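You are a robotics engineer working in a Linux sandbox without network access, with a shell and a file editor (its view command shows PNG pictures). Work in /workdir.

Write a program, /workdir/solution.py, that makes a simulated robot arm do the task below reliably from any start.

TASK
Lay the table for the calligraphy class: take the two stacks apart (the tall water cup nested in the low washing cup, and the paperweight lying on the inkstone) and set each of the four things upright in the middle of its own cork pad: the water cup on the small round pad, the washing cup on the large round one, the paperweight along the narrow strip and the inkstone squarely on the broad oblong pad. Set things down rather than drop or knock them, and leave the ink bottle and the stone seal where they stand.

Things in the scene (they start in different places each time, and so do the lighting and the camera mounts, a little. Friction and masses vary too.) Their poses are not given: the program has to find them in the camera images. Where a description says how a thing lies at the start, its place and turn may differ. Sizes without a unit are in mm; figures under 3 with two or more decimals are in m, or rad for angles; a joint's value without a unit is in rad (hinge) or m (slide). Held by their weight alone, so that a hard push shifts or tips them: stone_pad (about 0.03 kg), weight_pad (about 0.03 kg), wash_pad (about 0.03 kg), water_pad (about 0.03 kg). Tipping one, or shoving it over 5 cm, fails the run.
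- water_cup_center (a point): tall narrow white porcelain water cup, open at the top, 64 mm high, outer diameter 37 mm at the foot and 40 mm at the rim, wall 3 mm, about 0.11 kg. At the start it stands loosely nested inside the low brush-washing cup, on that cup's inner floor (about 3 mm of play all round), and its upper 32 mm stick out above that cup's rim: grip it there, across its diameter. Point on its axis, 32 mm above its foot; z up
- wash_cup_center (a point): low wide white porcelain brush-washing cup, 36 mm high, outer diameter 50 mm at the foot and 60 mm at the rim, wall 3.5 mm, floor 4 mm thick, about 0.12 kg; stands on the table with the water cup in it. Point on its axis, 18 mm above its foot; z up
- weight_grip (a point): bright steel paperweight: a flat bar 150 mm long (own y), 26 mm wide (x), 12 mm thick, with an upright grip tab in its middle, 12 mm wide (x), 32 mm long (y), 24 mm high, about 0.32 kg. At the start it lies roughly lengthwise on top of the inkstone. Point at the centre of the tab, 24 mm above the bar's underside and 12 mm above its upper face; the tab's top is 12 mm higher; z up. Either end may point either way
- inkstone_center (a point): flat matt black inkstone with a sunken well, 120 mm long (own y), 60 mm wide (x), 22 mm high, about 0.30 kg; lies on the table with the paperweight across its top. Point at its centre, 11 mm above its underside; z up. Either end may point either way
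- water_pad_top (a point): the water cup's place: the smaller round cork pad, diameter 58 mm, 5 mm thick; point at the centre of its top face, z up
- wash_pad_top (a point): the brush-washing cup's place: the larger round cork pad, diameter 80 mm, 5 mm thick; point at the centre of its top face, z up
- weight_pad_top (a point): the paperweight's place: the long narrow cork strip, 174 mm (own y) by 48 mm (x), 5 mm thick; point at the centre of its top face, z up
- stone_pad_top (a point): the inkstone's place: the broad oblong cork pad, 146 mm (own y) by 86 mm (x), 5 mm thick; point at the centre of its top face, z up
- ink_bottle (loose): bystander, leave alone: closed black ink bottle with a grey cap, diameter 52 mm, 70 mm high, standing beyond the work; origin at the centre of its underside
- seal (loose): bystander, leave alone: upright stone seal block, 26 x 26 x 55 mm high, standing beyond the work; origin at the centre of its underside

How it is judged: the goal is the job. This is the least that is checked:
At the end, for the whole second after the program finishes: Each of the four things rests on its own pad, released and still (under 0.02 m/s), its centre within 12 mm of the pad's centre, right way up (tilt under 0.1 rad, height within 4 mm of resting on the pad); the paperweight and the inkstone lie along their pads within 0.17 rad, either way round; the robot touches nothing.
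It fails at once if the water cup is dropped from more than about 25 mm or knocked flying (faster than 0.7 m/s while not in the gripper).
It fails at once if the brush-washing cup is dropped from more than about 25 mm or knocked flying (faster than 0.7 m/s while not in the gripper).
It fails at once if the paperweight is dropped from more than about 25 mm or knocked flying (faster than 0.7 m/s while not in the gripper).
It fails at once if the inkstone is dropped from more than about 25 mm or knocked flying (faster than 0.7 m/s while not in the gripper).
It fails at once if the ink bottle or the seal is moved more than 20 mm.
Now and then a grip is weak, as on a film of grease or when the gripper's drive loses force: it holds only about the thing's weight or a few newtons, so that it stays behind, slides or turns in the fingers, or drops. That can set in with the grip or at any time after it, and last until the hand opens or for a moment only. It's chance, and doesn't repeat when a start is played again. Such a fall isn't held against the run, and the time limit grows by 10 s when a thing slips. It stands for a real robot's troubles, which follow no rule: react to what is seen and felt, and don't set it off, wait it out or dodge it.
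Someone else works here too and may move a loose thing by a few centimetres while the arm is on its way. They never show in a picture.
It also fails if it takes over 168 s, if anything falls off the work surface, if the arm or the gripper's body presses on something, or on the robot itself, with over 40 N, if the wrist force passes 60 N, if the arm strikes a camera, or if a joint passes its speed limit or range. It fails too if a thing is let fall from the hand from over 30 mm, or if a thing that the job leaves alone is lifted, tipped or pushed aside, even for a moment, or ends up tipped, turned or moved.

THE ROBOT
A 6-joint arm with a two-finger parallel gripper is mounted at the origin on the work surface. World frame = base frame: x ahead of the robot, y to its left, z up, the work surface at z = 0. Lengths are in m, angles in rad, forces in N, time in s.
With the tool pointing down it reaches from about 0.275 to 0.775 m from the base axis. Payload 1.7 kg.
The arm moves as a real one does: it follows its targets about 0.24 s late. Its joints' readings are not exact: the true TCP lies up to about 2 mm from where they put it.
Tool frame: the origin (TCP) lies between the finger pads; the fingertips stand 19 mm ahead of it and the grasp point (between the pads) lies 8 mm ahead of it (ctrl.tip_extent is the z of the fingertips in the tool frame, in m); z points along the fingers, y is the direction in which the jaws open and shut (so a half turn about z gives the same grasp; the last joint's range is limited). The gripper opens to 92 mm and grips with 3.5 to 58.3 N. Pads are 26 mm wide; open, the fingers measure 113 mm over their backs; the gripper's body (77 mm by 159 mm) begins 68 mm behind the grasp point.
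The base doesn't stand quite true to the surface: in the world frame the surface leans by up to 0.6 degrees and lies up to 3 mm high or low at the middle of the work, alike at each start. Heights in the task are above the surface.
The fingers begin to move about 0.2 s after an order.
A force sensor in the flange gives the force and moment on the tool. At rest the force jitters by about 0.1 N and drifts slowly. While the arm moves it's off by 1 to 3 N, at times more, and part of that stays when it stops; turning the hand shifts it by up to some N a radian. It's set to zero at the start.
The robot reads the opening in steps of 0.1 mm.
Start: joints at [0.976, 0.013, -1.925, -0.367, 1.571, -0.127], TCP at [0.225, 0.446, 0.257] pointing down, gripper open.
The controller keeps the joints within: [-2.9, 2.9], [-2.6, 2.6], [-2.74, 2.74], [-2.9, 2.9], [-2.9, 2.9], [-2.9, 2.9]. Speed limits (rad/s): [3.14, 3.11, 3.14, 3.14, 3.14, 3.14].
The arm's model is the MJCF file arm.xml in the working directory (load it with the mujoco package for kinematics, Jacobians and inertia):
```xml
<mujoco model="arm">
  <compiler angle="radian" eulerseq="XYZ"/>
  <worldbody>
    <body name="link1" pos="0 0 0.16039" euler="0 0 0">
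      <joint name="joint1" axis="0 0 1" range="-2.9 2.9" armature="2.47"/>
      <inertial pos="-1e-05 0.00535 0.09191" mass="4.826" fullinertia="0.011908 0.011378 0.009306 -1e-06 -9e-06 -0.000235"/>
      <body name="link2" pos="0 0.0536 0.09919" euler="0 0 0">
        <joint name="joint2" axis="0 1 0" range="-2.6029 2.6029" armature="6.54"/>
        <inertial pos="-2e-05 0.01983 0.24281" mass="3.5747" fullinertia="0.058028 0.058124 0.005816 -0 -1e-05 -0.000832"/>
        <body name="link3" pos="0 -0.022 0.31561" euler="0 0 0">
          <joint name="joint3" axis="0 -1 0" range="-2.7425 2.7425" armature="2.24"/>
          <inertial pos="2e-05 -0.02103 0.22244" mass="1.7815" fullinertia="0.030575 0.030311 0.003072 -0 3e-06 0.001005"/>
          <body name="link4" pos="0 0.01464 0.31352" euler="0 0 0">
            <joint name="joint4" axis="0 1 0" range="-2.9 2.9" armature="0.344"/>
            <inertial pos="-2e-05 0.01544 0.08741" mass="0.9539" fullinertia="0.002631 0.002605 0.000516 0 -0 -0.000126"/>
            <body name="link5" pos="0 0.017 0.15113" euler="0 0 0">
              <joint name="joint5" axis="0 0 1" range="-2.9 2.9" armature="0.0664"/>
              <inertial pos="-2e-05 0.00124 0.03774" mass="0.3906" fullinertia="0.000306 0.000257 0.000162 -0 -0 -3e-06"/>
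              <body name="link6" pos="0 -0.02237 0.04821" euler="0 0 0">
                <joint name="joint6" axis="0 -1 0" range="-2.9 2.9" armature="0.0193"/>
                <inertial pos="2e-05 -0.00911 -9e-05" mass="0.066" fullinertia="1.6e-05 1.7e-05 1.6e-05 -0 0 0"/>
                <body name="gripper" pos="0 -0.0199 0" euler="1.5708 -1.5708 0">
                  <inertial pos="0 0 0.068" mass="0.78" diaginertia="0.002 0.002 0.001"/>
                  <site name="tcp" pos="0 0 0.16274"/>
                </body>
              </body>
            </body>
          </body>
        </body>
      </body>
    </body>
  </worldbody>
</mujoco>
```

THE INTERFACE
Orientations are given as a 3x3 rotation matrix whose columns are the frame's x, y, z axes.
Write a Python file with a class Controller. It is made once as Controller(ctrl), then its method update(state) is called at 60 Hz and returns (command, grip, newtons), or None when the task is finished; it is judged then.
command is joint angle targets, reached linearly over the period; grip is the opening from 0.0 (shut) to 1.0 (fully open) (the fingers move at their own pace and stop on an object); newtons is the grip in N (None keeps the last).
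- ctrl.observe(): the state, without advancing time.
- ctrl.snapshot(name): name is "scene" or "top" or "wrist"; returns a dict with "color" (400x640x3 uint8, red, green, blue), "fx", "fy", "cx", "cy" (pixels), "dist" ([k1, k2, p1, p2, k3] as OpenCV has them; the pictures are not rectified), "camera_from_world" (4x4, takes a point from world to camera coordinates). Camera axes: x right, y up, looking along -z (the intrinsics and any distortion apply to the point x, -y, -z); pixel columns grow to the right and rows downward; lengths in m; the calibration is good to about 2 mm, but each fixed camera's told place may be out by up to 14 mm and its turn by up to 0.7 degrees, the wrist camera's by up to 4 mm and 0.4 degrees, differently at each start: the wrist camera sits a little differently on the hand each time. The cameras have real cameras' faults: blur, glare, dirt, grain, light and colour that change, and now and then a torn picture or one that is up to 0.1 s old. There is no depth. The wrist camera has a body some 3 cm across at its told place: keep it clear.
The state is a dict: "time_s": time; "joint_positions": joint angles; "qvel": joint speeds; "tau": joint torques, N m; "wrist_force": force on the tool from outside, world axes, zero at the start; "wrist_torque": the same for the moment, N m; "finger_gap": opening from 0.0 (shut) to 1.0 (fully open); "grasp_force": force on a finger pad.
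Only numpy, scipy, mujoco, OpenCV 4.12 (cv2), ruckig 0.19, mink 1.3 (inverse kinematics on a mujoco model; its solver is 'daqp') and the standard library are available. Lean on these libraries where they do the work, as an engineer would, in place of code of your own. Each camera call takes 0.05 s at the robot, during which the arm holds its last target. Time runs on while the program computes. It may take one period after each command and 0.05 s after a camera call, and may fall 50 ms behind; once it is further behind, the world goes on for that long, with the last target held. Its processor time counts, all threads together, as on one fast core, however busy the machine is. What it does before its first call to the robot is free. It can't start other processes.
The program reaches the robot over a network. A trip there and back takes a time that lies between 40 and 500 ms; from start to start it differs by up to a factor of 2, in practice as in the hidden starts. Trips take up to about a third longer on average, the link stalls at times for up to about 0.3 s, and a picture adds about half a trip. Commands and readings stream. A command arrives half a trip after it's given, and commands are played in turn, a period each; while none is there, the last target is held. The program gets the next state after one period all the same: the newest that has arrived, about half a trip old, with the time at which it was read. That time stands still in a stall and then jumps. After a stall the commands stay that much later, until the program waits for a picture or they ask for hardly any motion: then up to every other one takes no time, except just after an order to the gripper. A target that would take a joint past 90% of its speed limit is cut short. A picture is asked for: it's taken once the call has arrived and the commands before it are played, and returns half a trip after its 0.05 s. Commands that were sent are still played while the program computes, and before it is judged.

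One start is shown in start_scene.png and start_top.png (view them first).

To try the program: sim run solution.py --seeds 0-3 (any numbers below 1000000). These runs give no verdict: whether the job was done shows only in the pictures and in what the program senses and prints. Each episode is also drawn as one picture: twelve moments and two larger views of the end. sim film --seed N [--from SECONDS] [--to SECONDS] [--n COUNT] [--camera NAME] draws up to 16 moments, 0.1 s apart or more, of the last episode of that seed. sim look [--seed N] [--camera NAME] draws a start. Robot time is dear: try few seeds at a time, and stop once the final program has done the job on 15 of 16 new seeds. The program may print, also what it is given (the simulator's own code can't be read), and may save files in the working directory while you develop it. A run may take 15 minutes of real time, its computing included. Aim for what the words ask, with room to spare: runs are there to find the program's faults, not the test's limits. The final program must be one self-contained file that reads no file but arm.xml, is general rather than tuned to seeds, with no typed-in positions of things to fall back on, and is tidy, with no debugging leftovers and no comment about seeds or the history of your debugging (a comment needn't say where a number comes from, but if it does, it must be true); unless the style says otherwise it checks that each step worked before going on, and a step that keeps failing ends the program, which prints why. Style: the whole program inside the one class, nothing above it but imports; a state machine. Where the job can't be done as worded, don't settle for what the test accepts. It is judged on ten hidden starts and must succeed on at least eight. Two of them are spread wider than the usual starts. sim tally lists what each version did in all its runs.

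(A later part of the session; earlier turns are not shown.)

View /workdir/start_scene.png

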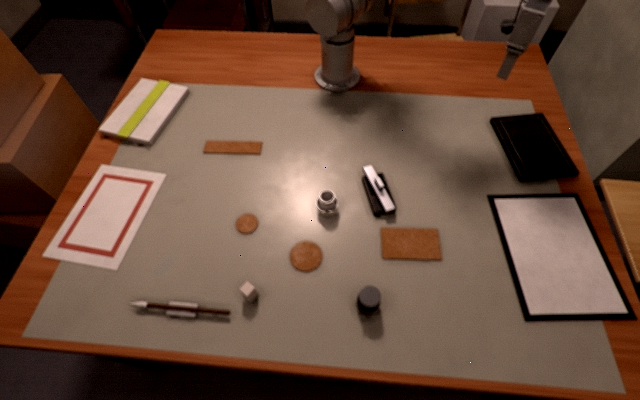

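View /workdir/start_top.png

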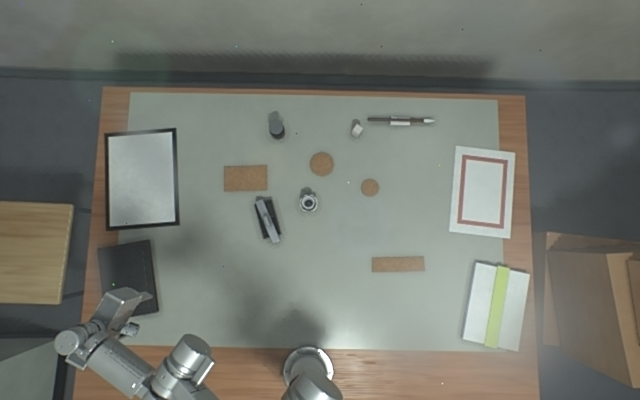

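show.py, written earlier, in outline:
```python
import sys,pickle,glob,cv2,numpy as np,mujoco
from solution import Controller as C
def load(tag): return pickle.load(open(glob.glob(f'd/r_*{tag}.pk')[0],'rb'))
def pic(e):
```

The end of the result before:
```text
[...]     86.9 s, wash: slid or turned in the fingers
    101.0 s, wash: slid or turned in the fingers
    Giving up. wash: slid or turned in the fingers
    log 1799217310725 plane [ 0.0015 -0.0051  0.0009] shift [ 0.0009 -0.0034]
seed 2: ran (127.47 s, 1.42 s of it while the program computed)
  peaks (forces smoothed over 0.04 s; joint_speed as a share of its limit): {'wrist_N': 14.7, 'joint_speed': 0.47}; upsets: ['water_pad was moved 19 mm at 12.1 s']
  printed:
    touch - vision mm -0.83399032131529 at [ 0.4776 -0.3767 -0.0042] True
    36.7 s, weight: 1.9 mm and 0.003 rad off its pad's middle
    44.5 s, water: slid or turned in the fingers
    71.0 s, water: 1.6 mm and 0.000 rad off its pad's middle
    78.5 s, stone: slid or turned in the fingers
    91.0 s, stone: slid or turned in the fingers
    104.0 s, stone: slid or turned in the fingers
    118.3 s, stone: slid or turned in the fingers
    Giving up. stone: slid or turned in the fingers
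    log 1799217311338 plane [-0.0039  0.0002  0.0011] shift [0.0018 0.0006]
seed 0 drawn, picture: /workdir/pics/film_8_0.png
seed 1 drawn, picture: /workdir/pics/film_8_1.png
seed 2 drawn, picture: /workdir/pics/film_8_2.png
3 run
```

```bash
cd /workdir; python show.py 5360 30 125; cp m.png m0.png; python show.py 0725 20 75; cp m.png m1.png; python show.py 1338 0 80|grep -v '^[0-9]'
```

View /workdir/m0.png

View /workdir/m1.png

```text
34.0 release weight
35.3 check weight
      36.8 weight [644.6 -37.2  -1.2] 1.716 s0.84 f0.95/1.00 rel [  18.1    2.5 -133.1]
      36.8 weight_pad [642.4 -37.5  -3.2] 1.713 s0.99 f1.00/1.00 rel [  18.     0.3 -135.1]
36.8 choose weight
36.9 locate water
      39.3 water [534.7 225.8  -1.2] 0.000 s0.64 f0.86/1.00 rel [  13.7    2.5 -134.5]
39.3 reach water
      41.2 water [536.2 226.4   3.2] 0.000 s0.52 f0.73/1.00 rel [  1.6   0.  -94. ]
43.2 grasp water
43.9 lift water
      45.5 water [525.2 222.   33.3] 0.400 s0.28 f0.51/0.75 rel [-11.8   0.2 -76. ]
      46.1 water [525.2 222.   33.8] 0.400 s0.29 f0.54/0.75 rel [-11.8   0.2 -75.5]
46.1 put_back water
52.3 recover water
53.6 locate water
      55.0 water [536.6 226.1   3.1] 0.000 s0.48 f0.76/1.00 rel [  18.3   -0.5 -130.2]
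55.0 reach water
      56.5 water [538.8 227.4   6.3] 0.000 s0.51 f0.61/1.00 rel [  2.5   0.4 -91. ]
      57.1 water [538.1 227.1   4.9] 0.000 s0.52 f0.56/1.00 rel [  1.8   0.3 -92.4]
57.1 locate water
      58.5 water [536.7 226.1   3.5] 0.000 s0.46 f0.76/1.00 rel [  18.1   -0.  -129.8]
58.5 reach water
      60.0 water [538.5 227.2   5.7] 0.000 s0.52 f0.66/1.00 rel [  2.1   0.3 -91.6]
62.0 grasp water
62.7 lift water
      64.2 water [526.8 222.5  34.4] 0.399 s0.35 f0.54/0.73 rel [-12.6   0.2 -74.9]
64.2 put_back water
69.8 recover water
71.0 locate water
      72.3 water [537.6 226.2   3. ] 0.000 s0.60 f0.85/1.00 rel [  16.8   -0.6 -130.3]
72.3 reach water
      73.9 water [537.9 226.8   2.6] 0.000 s0.49 f0.72/1.00 rel [  0.5   0.4 -94.7]
76.0 grasp water
76.7 lift water
      78.2 water [537.3 226.6  49.3] 0.398 s0.27 f0.47/0.58 rel [ -0.6  -0.  -59.9]
78.2 carry water
80.8 aim water
      82.3 water [ 504.3 -289.    19.7] 0.090 s0.37 f0.51/0.70 rel [-10.3  -0.2 -73.4]
      82.3 water_pad [ 515.1 -288.8   -4. ] 0.000 s0.62 f0.60/0.60 rel [  0.5  -0.9 -97.2]
82.3 set_down water
87.1 release water
88.3 check water
      90.0 water [ 524.  -287.6   -4.8] 0.000 s0.55 f0.77/1.00 rel [  27.5   -0.5 -135.9]
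      90.0 water_pad [ 516.5 -287.9   -3.9] 0.000 s0.38 f0.00/0.05 rel [  20.    -0.2 -135. ]
90.0 reach water
      91.5 water [ 524.4 -287.7   -0.4] -0.000 s0.69 f0.85/1.00 rel [  0.5  -0.1 -96.5]
93.7 grasp water
94.4 lift water
      95.7 water [ 524.1 -287.9   32.3] -0.202 s0.42 f0.51/0.61 rel [ -0.3  -0.2 -60.8]
95.7 carry water
96.4 aim water
      97.2 water [ 515.1 -287.8   33.7] 0.090 s0.41 f0.51/0.60 rel [  0.7   0.1 -59.4]
      97.2 water_pad [ 515.1 -288.8   -4. ] 0.000 s0.59 f0.55/0.55 rel [  0.5  -0.9 -97.1]
97.2 set_down water
101.0 release water
102.2 check water
      103.5 water [ 513.6 -288.6   -3. ] 0.000 s0.79 f0.92/1.00 rel [  17.    -0.6 -134.2]
      103.5 water_pad [ 515.1 -288.5   -4.6] 0.000 s0.60 f0.57/0.57 rel [  18.6   -0.7 -135.7]
103.5 choose water
103.6 locate stone
      105.4 stone [ 426.3 -353.5   -2. ] 2.160 s0.94 f1.00/1.00 rel [  21.7   -7.8 -133. ]
105.4 reach stone
      107.3 stone [ 429.3 -358.6   -1.7] 2.161 s0.91 f0.98/1.00 rel [  5.9  -0.3 -50.8]
108.9 grasp stone
109.5 lift stone
      111.0 stone [ 420.1 -350.9   20.8] -0.983 s0.56 f0.56/0.56 rel [-11.5  -3.4 -43. ]
111.0 put_back stone
115.4 recover stone
116.6 locate stone
      118.2 stone [ 426.3 -354.7   -2.3] 2.162 s0.93 f1.00/1.00 rel [  13.1   -0.3 -133.3]
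118.2 reach stone
      120.2 stone [ 429.6 -360.1   -1.7] 2.162 s0.90 f0.98/1.00 rel [  6.3  -0.2 -50.7]
121.7 grasp stone
122.4 lift stone
      123.9 stone [ 420.4 -352.3   20.9] -0.981 s0.56 f0.55/0.55 rel [-11.6  -3.4 -43. ]
123.9 put_back stone
      20.8 water [ 543.7 -238.6   -2.4] -0.000 s0.93 f0.96/1.00 rel [  20.    -2.6 -135.9]
20.8 reach water
      22.3 water [ 543.2 -238.2   -2.8] 0.000 s0.95 f0.99/1.00 rel [  -0.6    0.2 -100.3]
24.3 grasp water
25.0 lift water
      26.6 water [ 543.7 -238.4   47. ] -0.414 s0.42 f0.45/0.60 rel [  0.5  -0.  -62.7]
26.6 carry water
28.0 aim water
      29.2 water [536.  -72.2  33. ] -0.134 s0.60 f0.57/0.60 rel [  0.6  -0.1 -62.7]
      29.2 water_pad [535.1 -71.8  -1.4] 0.000 s0.58 f0.55/0.55 rel [ -0.4   0.2 -97.1]
29.2 set_down water
33.6 release water
34.8 check water
      36.1 water [535.5 -72.3  -1.8] -0.000 s0.98 f1.00/1.00 rel [  18.    -0.2 -135.5]
      36.1 water_pad [535.1 -71.7  -1.4] -0.000 s0.59 f0.55/0.55 rel [  17.6    0.2 -135.1]
36.1 choose water
36.2 locate wash
      38.1 wash [ 543.2 -238.1   -8.2] 0.000 s0.90 f0.92/1.00 rel [  18.     0.1 -141.7]
38.1 reach wash
      40.4 wash [ 543.  -237.9   -6.9] 0.000 s0.84 f0.88/1.00 rel [ -0.3   0.1 -72.4]
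42.3 grasp wash
43.0 lift wash
      44.5 wash [ 543.4 -237.4   31.5] -0.413 s0.44 f0.47/0.67 rel [  0.2   0.6 -37. ]
44.5 carry wash
45.6 aim wash
      46.4 wash [ 665.8 -186.2   23. ] 0.332 s0.47 f0.57/0.74 rel [ -6.2   0.6 -44.9]
      46.4 wash_pad [ 672.5 -185.    -2.2] -0.000 s0.52 f0.48/0.48 rel [  0.5  -0.5 -70.1]
46.4 set_down wash
51.0 release wash
52.2 check wash
      53.8 wash [ 679.7 -183.6   -3.3] -0.000 s0.90 f0.86/1.00 rel [  25.7   -1.5 -136.2]
      53.8 wash_pad [ 672.8 -184.7   -2.1] -0.000 s0.98 f0.00/0.02 rel [  18.9   -0.3 -135. ]
53.8 reach wash
      55.6 wash [ 680.1 -183.6   -1.1] 0.000 s0.63 f0.74/1.00 rel [  0.5  -0.1 -71. ]
57.5 grasp wash
58.2 lift wash
      59.6 wash [ 670.5 -185.2   19. ] 0.336 s0.50 f0.50/0.79 rel [ -9.6   1.6 -48.9]
59.6 put_back wash
64.2 recover wash
65.5 locate wash
      67.0 wash [ 681.2 -184.1   -3.3] 0.000 s0.96 f0.89/1.00 rel [  18.9   -0.8 -136.1]
67.0 reach wash
      68.8 wash [ 681.4 -184.1   -1.9] 0.000 s0.60 f0.77/1.00 rel [  0.2  -0.1 -71.7]
70.7 grasp wash
71.4 lift wash
      72.8 wash [ 674.1 -185.7   18.9] 0.336 s0.46 f0.50/0.76 rel [ -7.4   1.  -49. ]
72.8 put_back wash
      4.0 weight_pad [651.9 286.   -3.8] 1.302 s0.96 f0.95/0.95 rel [   3.6   -8.8 -138.8]
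      6.0 stone_pad [433.9   2.4  -3.6] 1.324 s0.95 f0.95/0.95 rel [   4.4   -7.5 -138.6]
      8.0 wash_pad [608.9 -65.2  -2.5] 0.000 s0.99 f1.00/1.00 rel [  14.9  -13.7 -137.5]
      10.9 wash_pad [609.7 -68.8  -3.3] -0.000 s0.99 f1.00/1.00 rel [  10.6   11.3 -138.3]
      13.3 water_pad [ 475.8 -376.1   -4.6] 0.000 s0.98 f1.00/1.00 rel [  26.4   -6.3 -139.6]
      21.2 weight [ 552.  -232.5   14.9] 1.931 s0.80 f0.90/1.00 rel [  15.2    0.4 -116.1]
      22.9 weight [ 551.9 -231.1   14.2] 1.930 s0.78 f0.94/1.00 rel [ -1.3   0.3 -70.8]
      26.5 weight [ 551.6 -231.5   31.7] -1.211 s0.37 f0.36/0.36 rel [  0.2  -0.4 -40.8]
      29.9 weight [653.4 286.1  33.2] 1.297 s0.41 f0.35/0.35 rel [ -0.1   0.4 -39.4]
      29.9 weight_pad [654.2 286.   -3.7] 1.303 s0.51 f0.49/0.49 rel [  0.   -0.4 -76.3]
      36.7 weight [655.7 286.9  -1.6] 1.306 s0.88 f0.96/1.00 rel [  19.3   -1.6 -133.1]
      36.7 weight_pad [654.3 285.7  -4.6] 1.303 s0.98 f1.00/1.00 rel [  17.7   -0.6 -136.2]
      38.7 water [560.  336.3  -1.8] -0.000 s0.98 f1.00/1.00 rel [  15.7   -0.3 -133.4]
      40.2 water [559.6 336.4  -1.4] 0.000 s0.97 f0.99/1.00 rel [ -0.3   0.2 -97. ]
      44.5 water [558.1 335.9  43.6] 0.541 s0.49 f0.53/0.64 rel [ -1.5   0.4 -64. ]
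      52.5 water [560.7 336.7  -1.8] 0.000 s0.98 f0.99/1.00 rel [  19.1   -0.2 -133.4]
      54.0 water [560.3 336.7  -1.4] 0.000 s0.97 f0.99/1.00 rel [ -0.3   0.2 -97. ]
      58.3 water [559.  336.3  44. ] 0.541 s0.48 f0.52/0.64 rel [ -1.3   0.3 -63.6]
      64.1 water [ 478.7 -376.2   33.9] -0.668 s0.41 f0.54/0.64 rel [  0.6   1.1 -58.9]
      64.1 water_pad [ 478.2 -376.9   -4.2] 0.000 s0.58 f0.55/0.55 rel [  0.6   0.3 -97.1]
      71.0 water [ 476.7 -377.1   -4.2] 0.000 s0.93 f0.96/1.00 rel [  17.5   -0.8 -135. ]
      71.0 water_pad [ 478.3 -377.1   -4.5] -0.000 s0.59 f0.55/0.55 rel [  18.8    0.1 -135.3]
      72.9 stone [ 557.6 -236.9   -3.4] 2.080 s0.81 f0.99/1.00 rel [  25.7    2.8 -134.4]
      74.9 stone [ 561.  -241.8   -3.3] 2.080 s0.78 f0.95/1.00 rel [  5.9   0.6 -52.3]
      78.5 stone [ 559.1 -229.1   15.3] -1.063 s0.50 f0.55/0.57 rel [-12.    4.5 -45.9]
```

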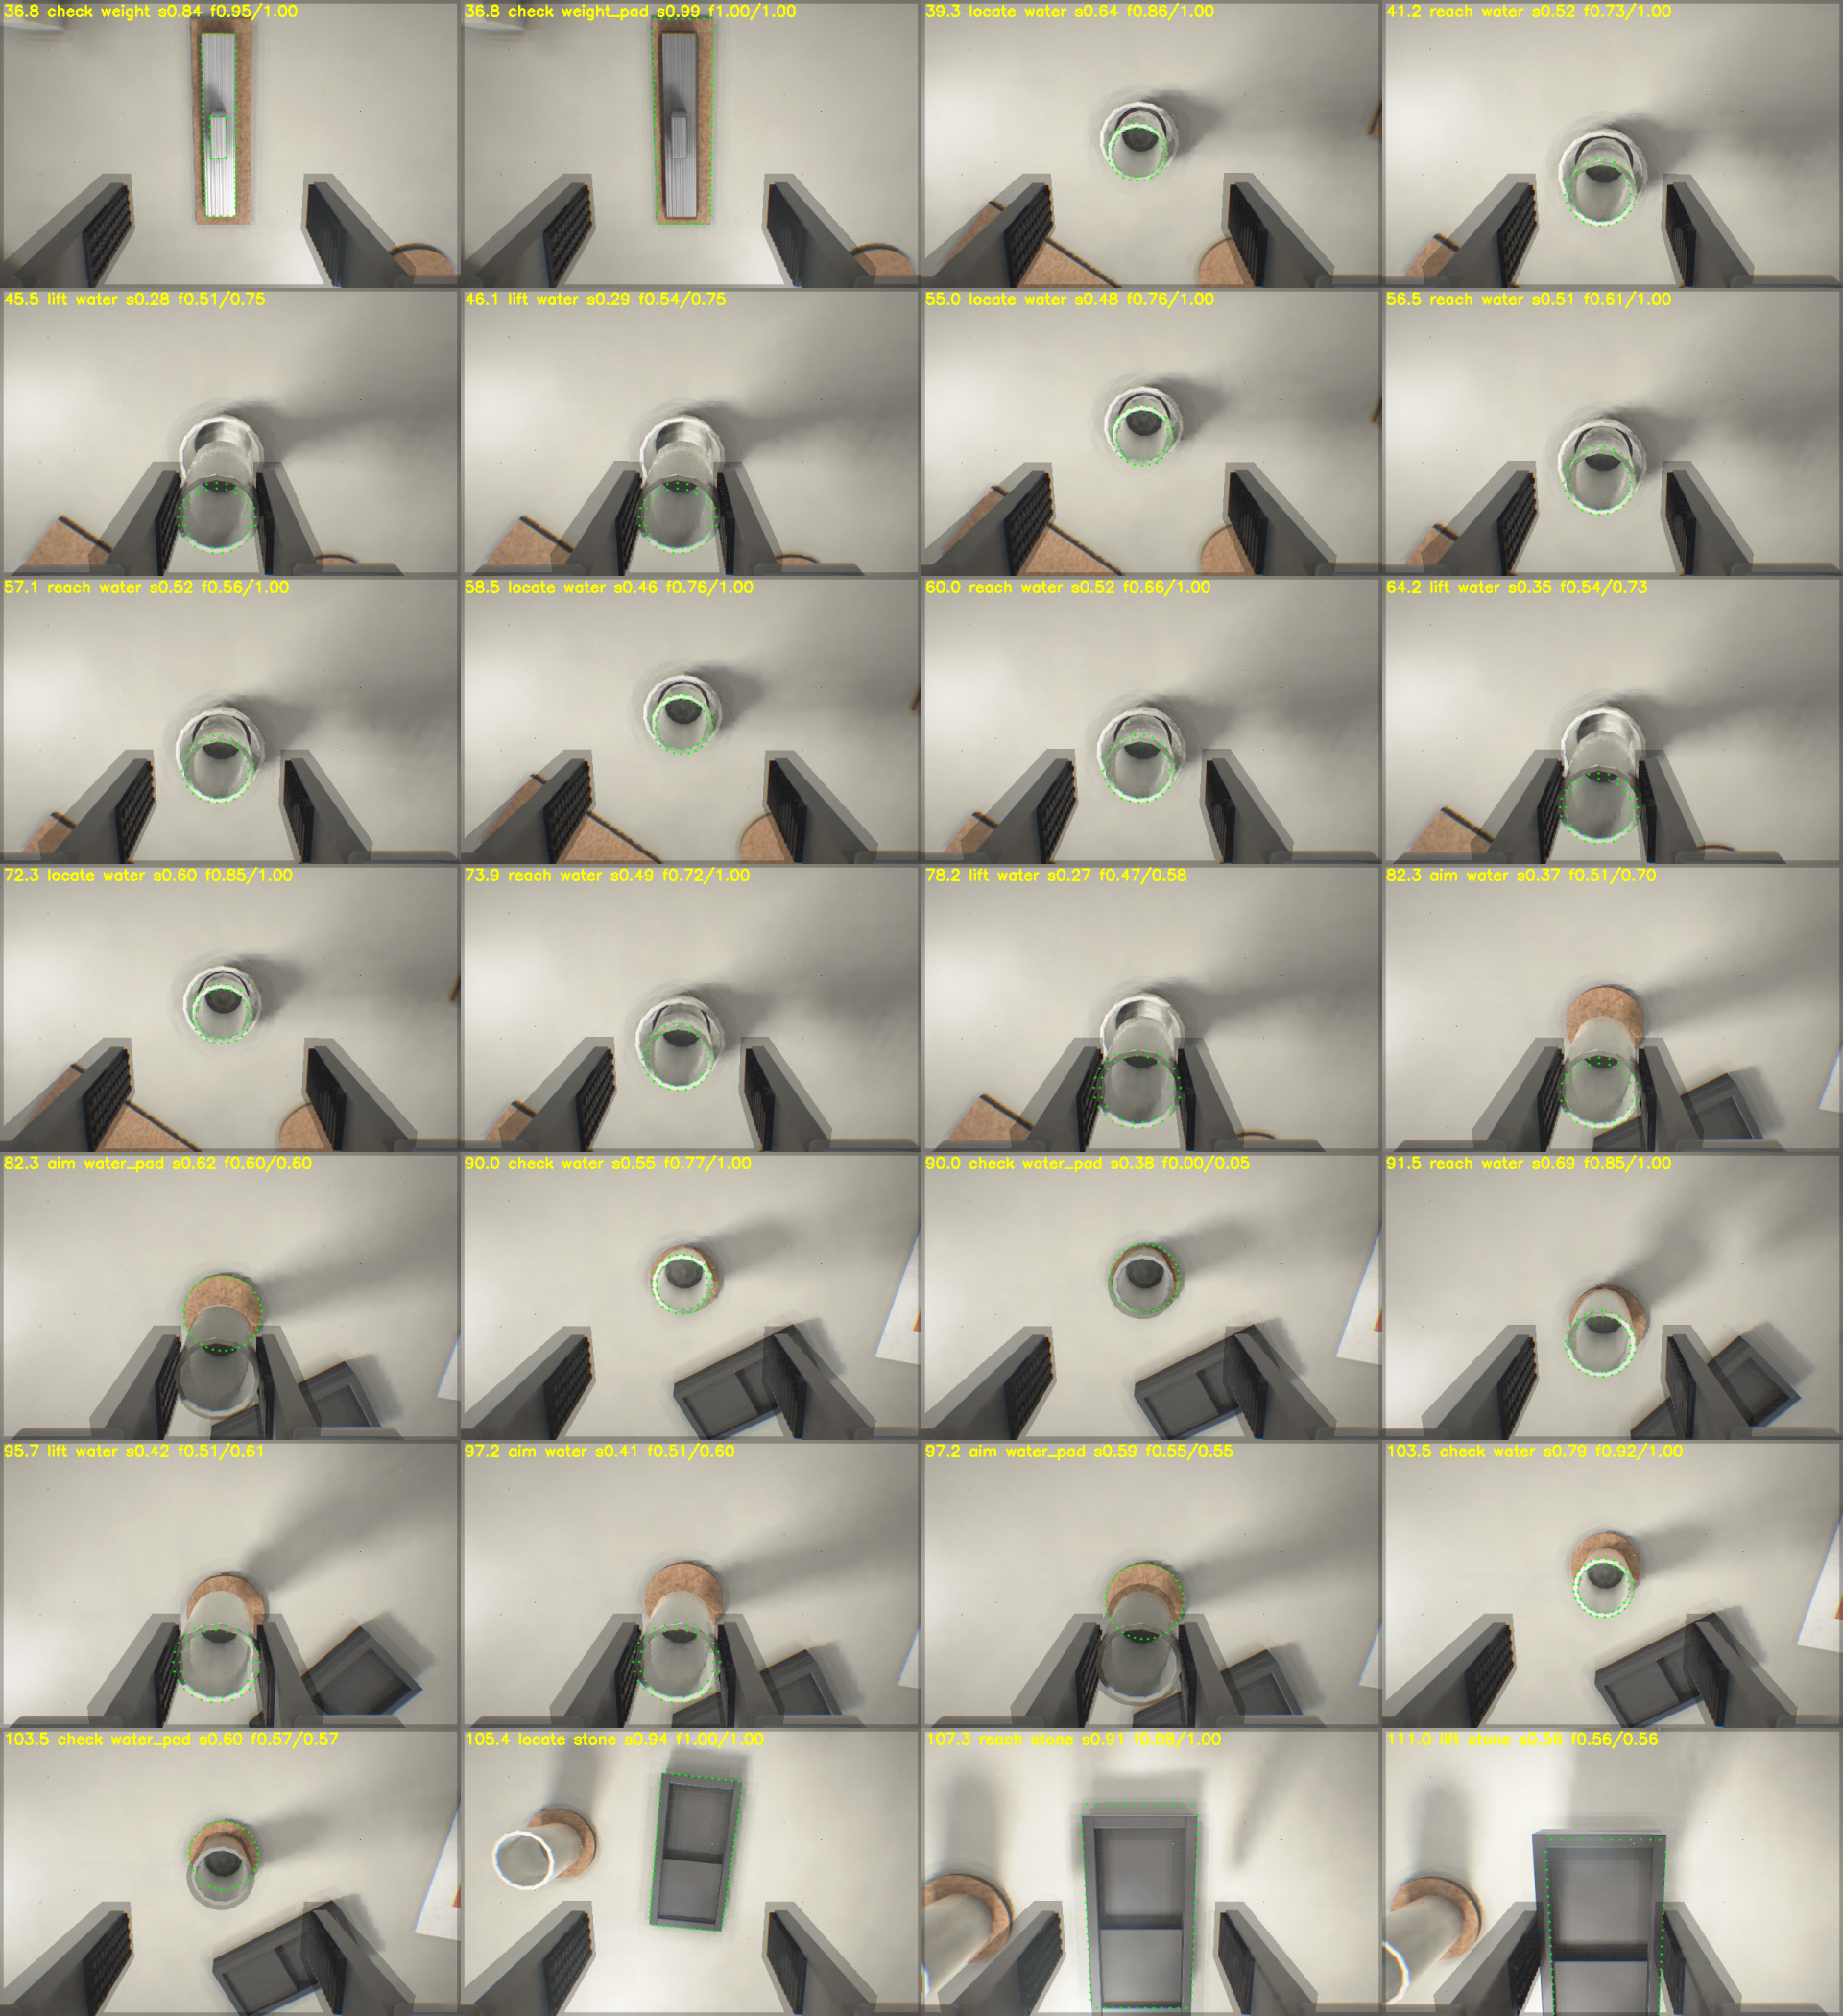

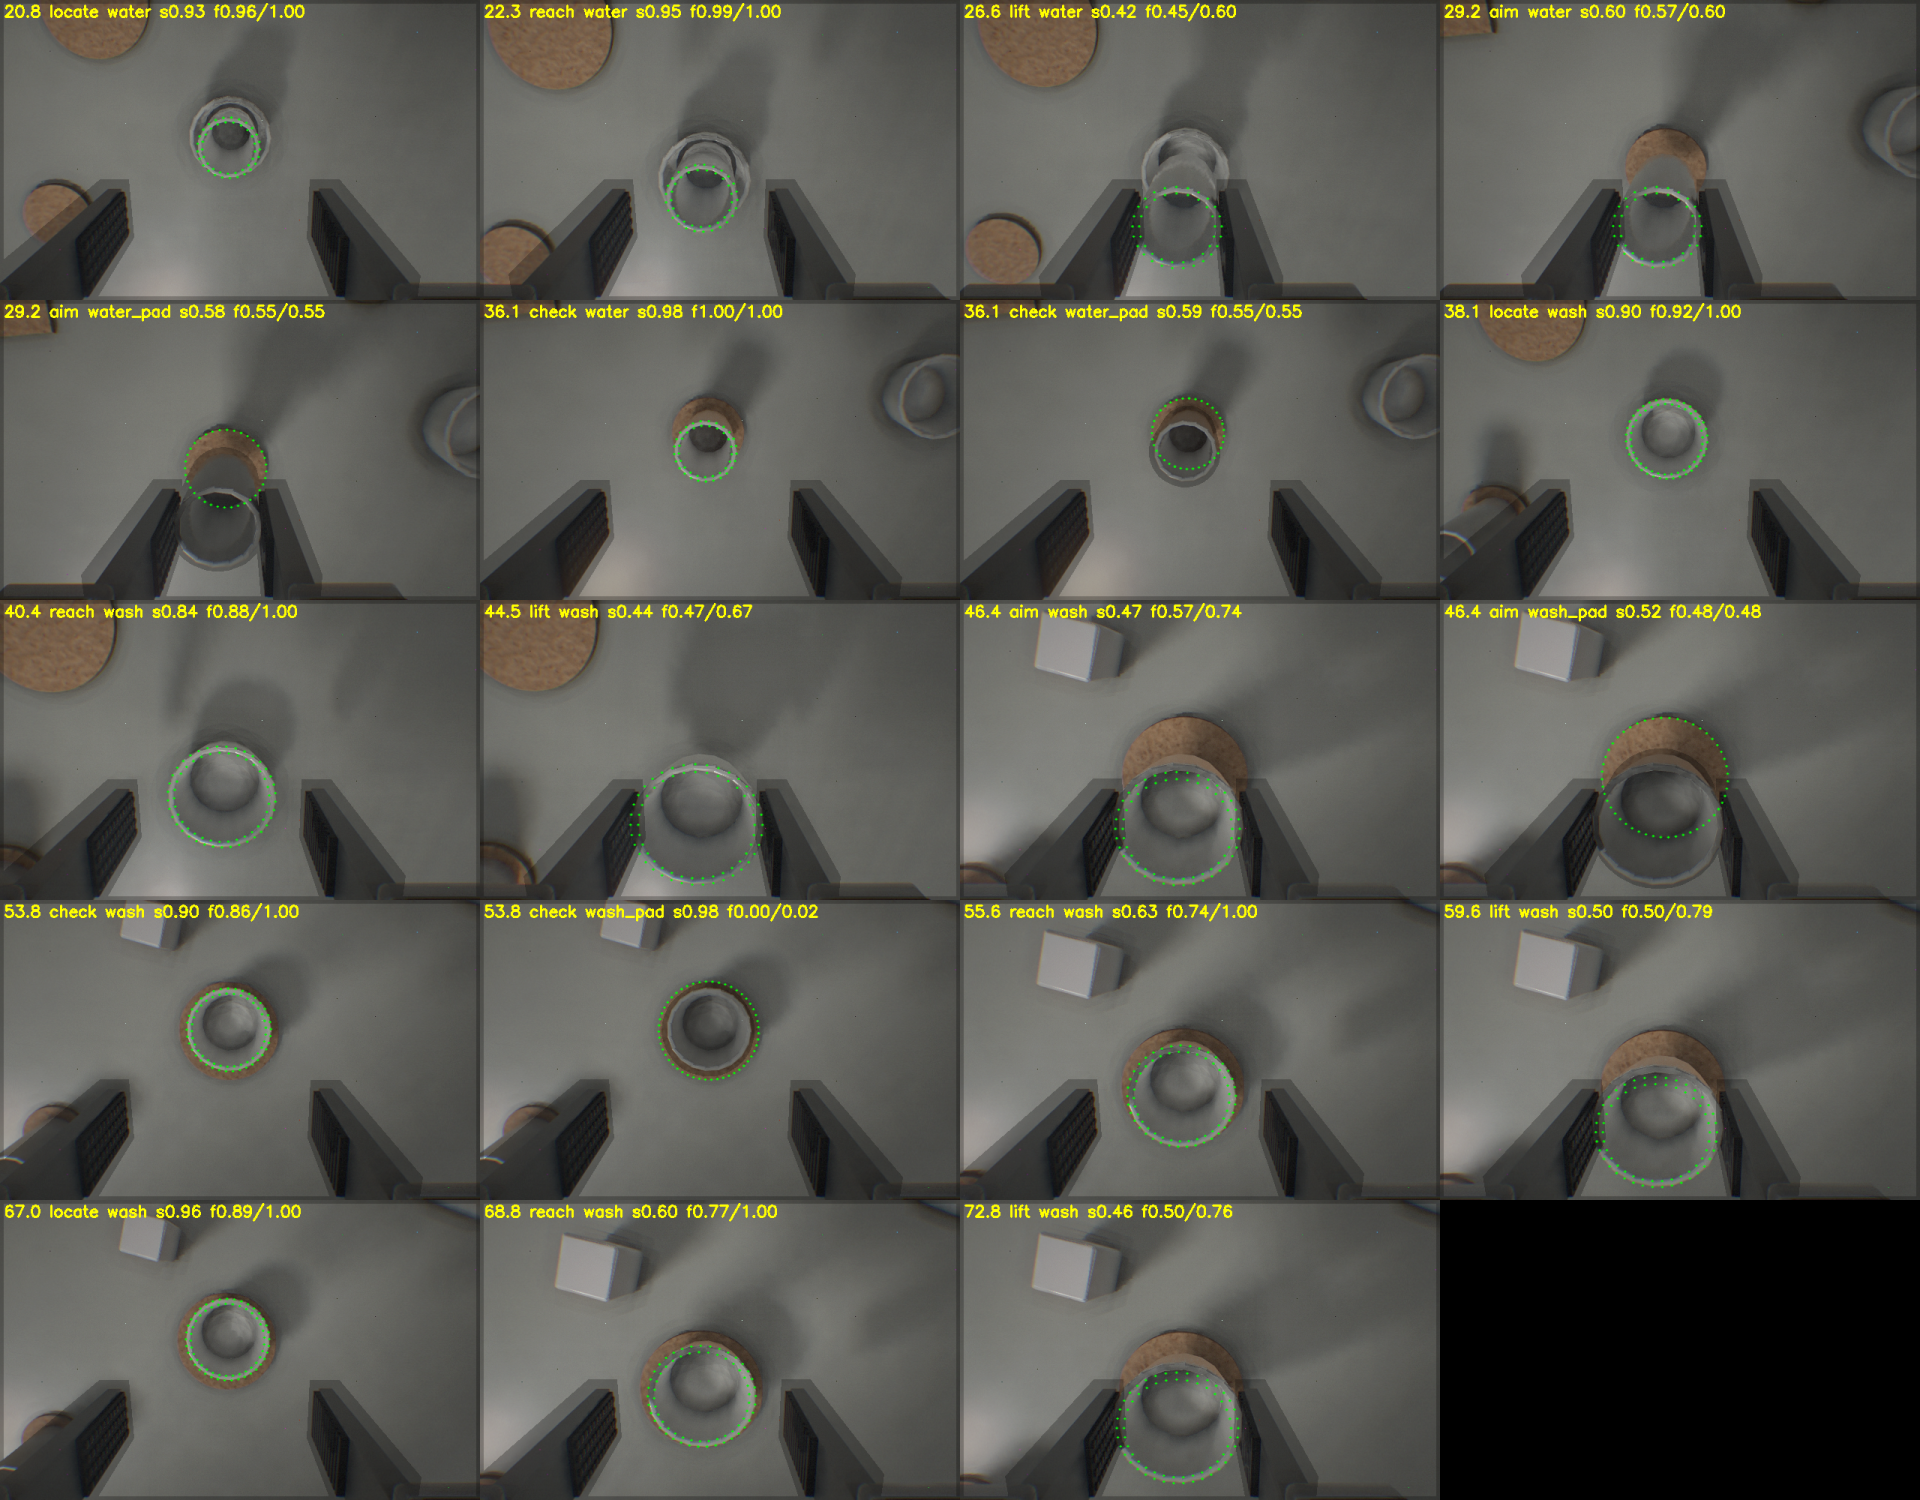

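```bash
cd /workdir; cat > z.py <<'E'
from show import *
out=[]
for tag,ts,R in (('5360',(55.0,90.0,56.5),.045),('0725',(20.8,38.1,53.8),.045),('5360',(105.4,107.3),.075),('1338',(72.9,),.075)):
    D=load(tag)[1]
    for t in ts:
        e=[e for e in D if e[0]=='det' and abs(e[1]-t)<.06][0];view=v.make_view(e[4]);view.camera=e[5];p=e[7]['pose'];M=v.projection(view);c=2*R/600
        Rm=v.turn(e[8][3]);A=Rm@np.array([[0,-1],[-1,0]]);z=p[2]+v.MODELS[e[3]][0][1]
        H=np.c_[M[:,:2]@A*c,M@np.r_[p[:2]-A@[R,R],z,1]]
        out.append(cv2.warpPerspective(cv2.undistort(e[4]['color'],view.k,e[4]['dist'])[...,::-1],H,(600,600),flags=cv2.INTER_CUBIC|16))
cv2.imwrite('m.png',np.vstack([np.hstack(out[i:i+3]) for i in (0,3,6)]))
E
python z.py
```

View /workdir/m.png

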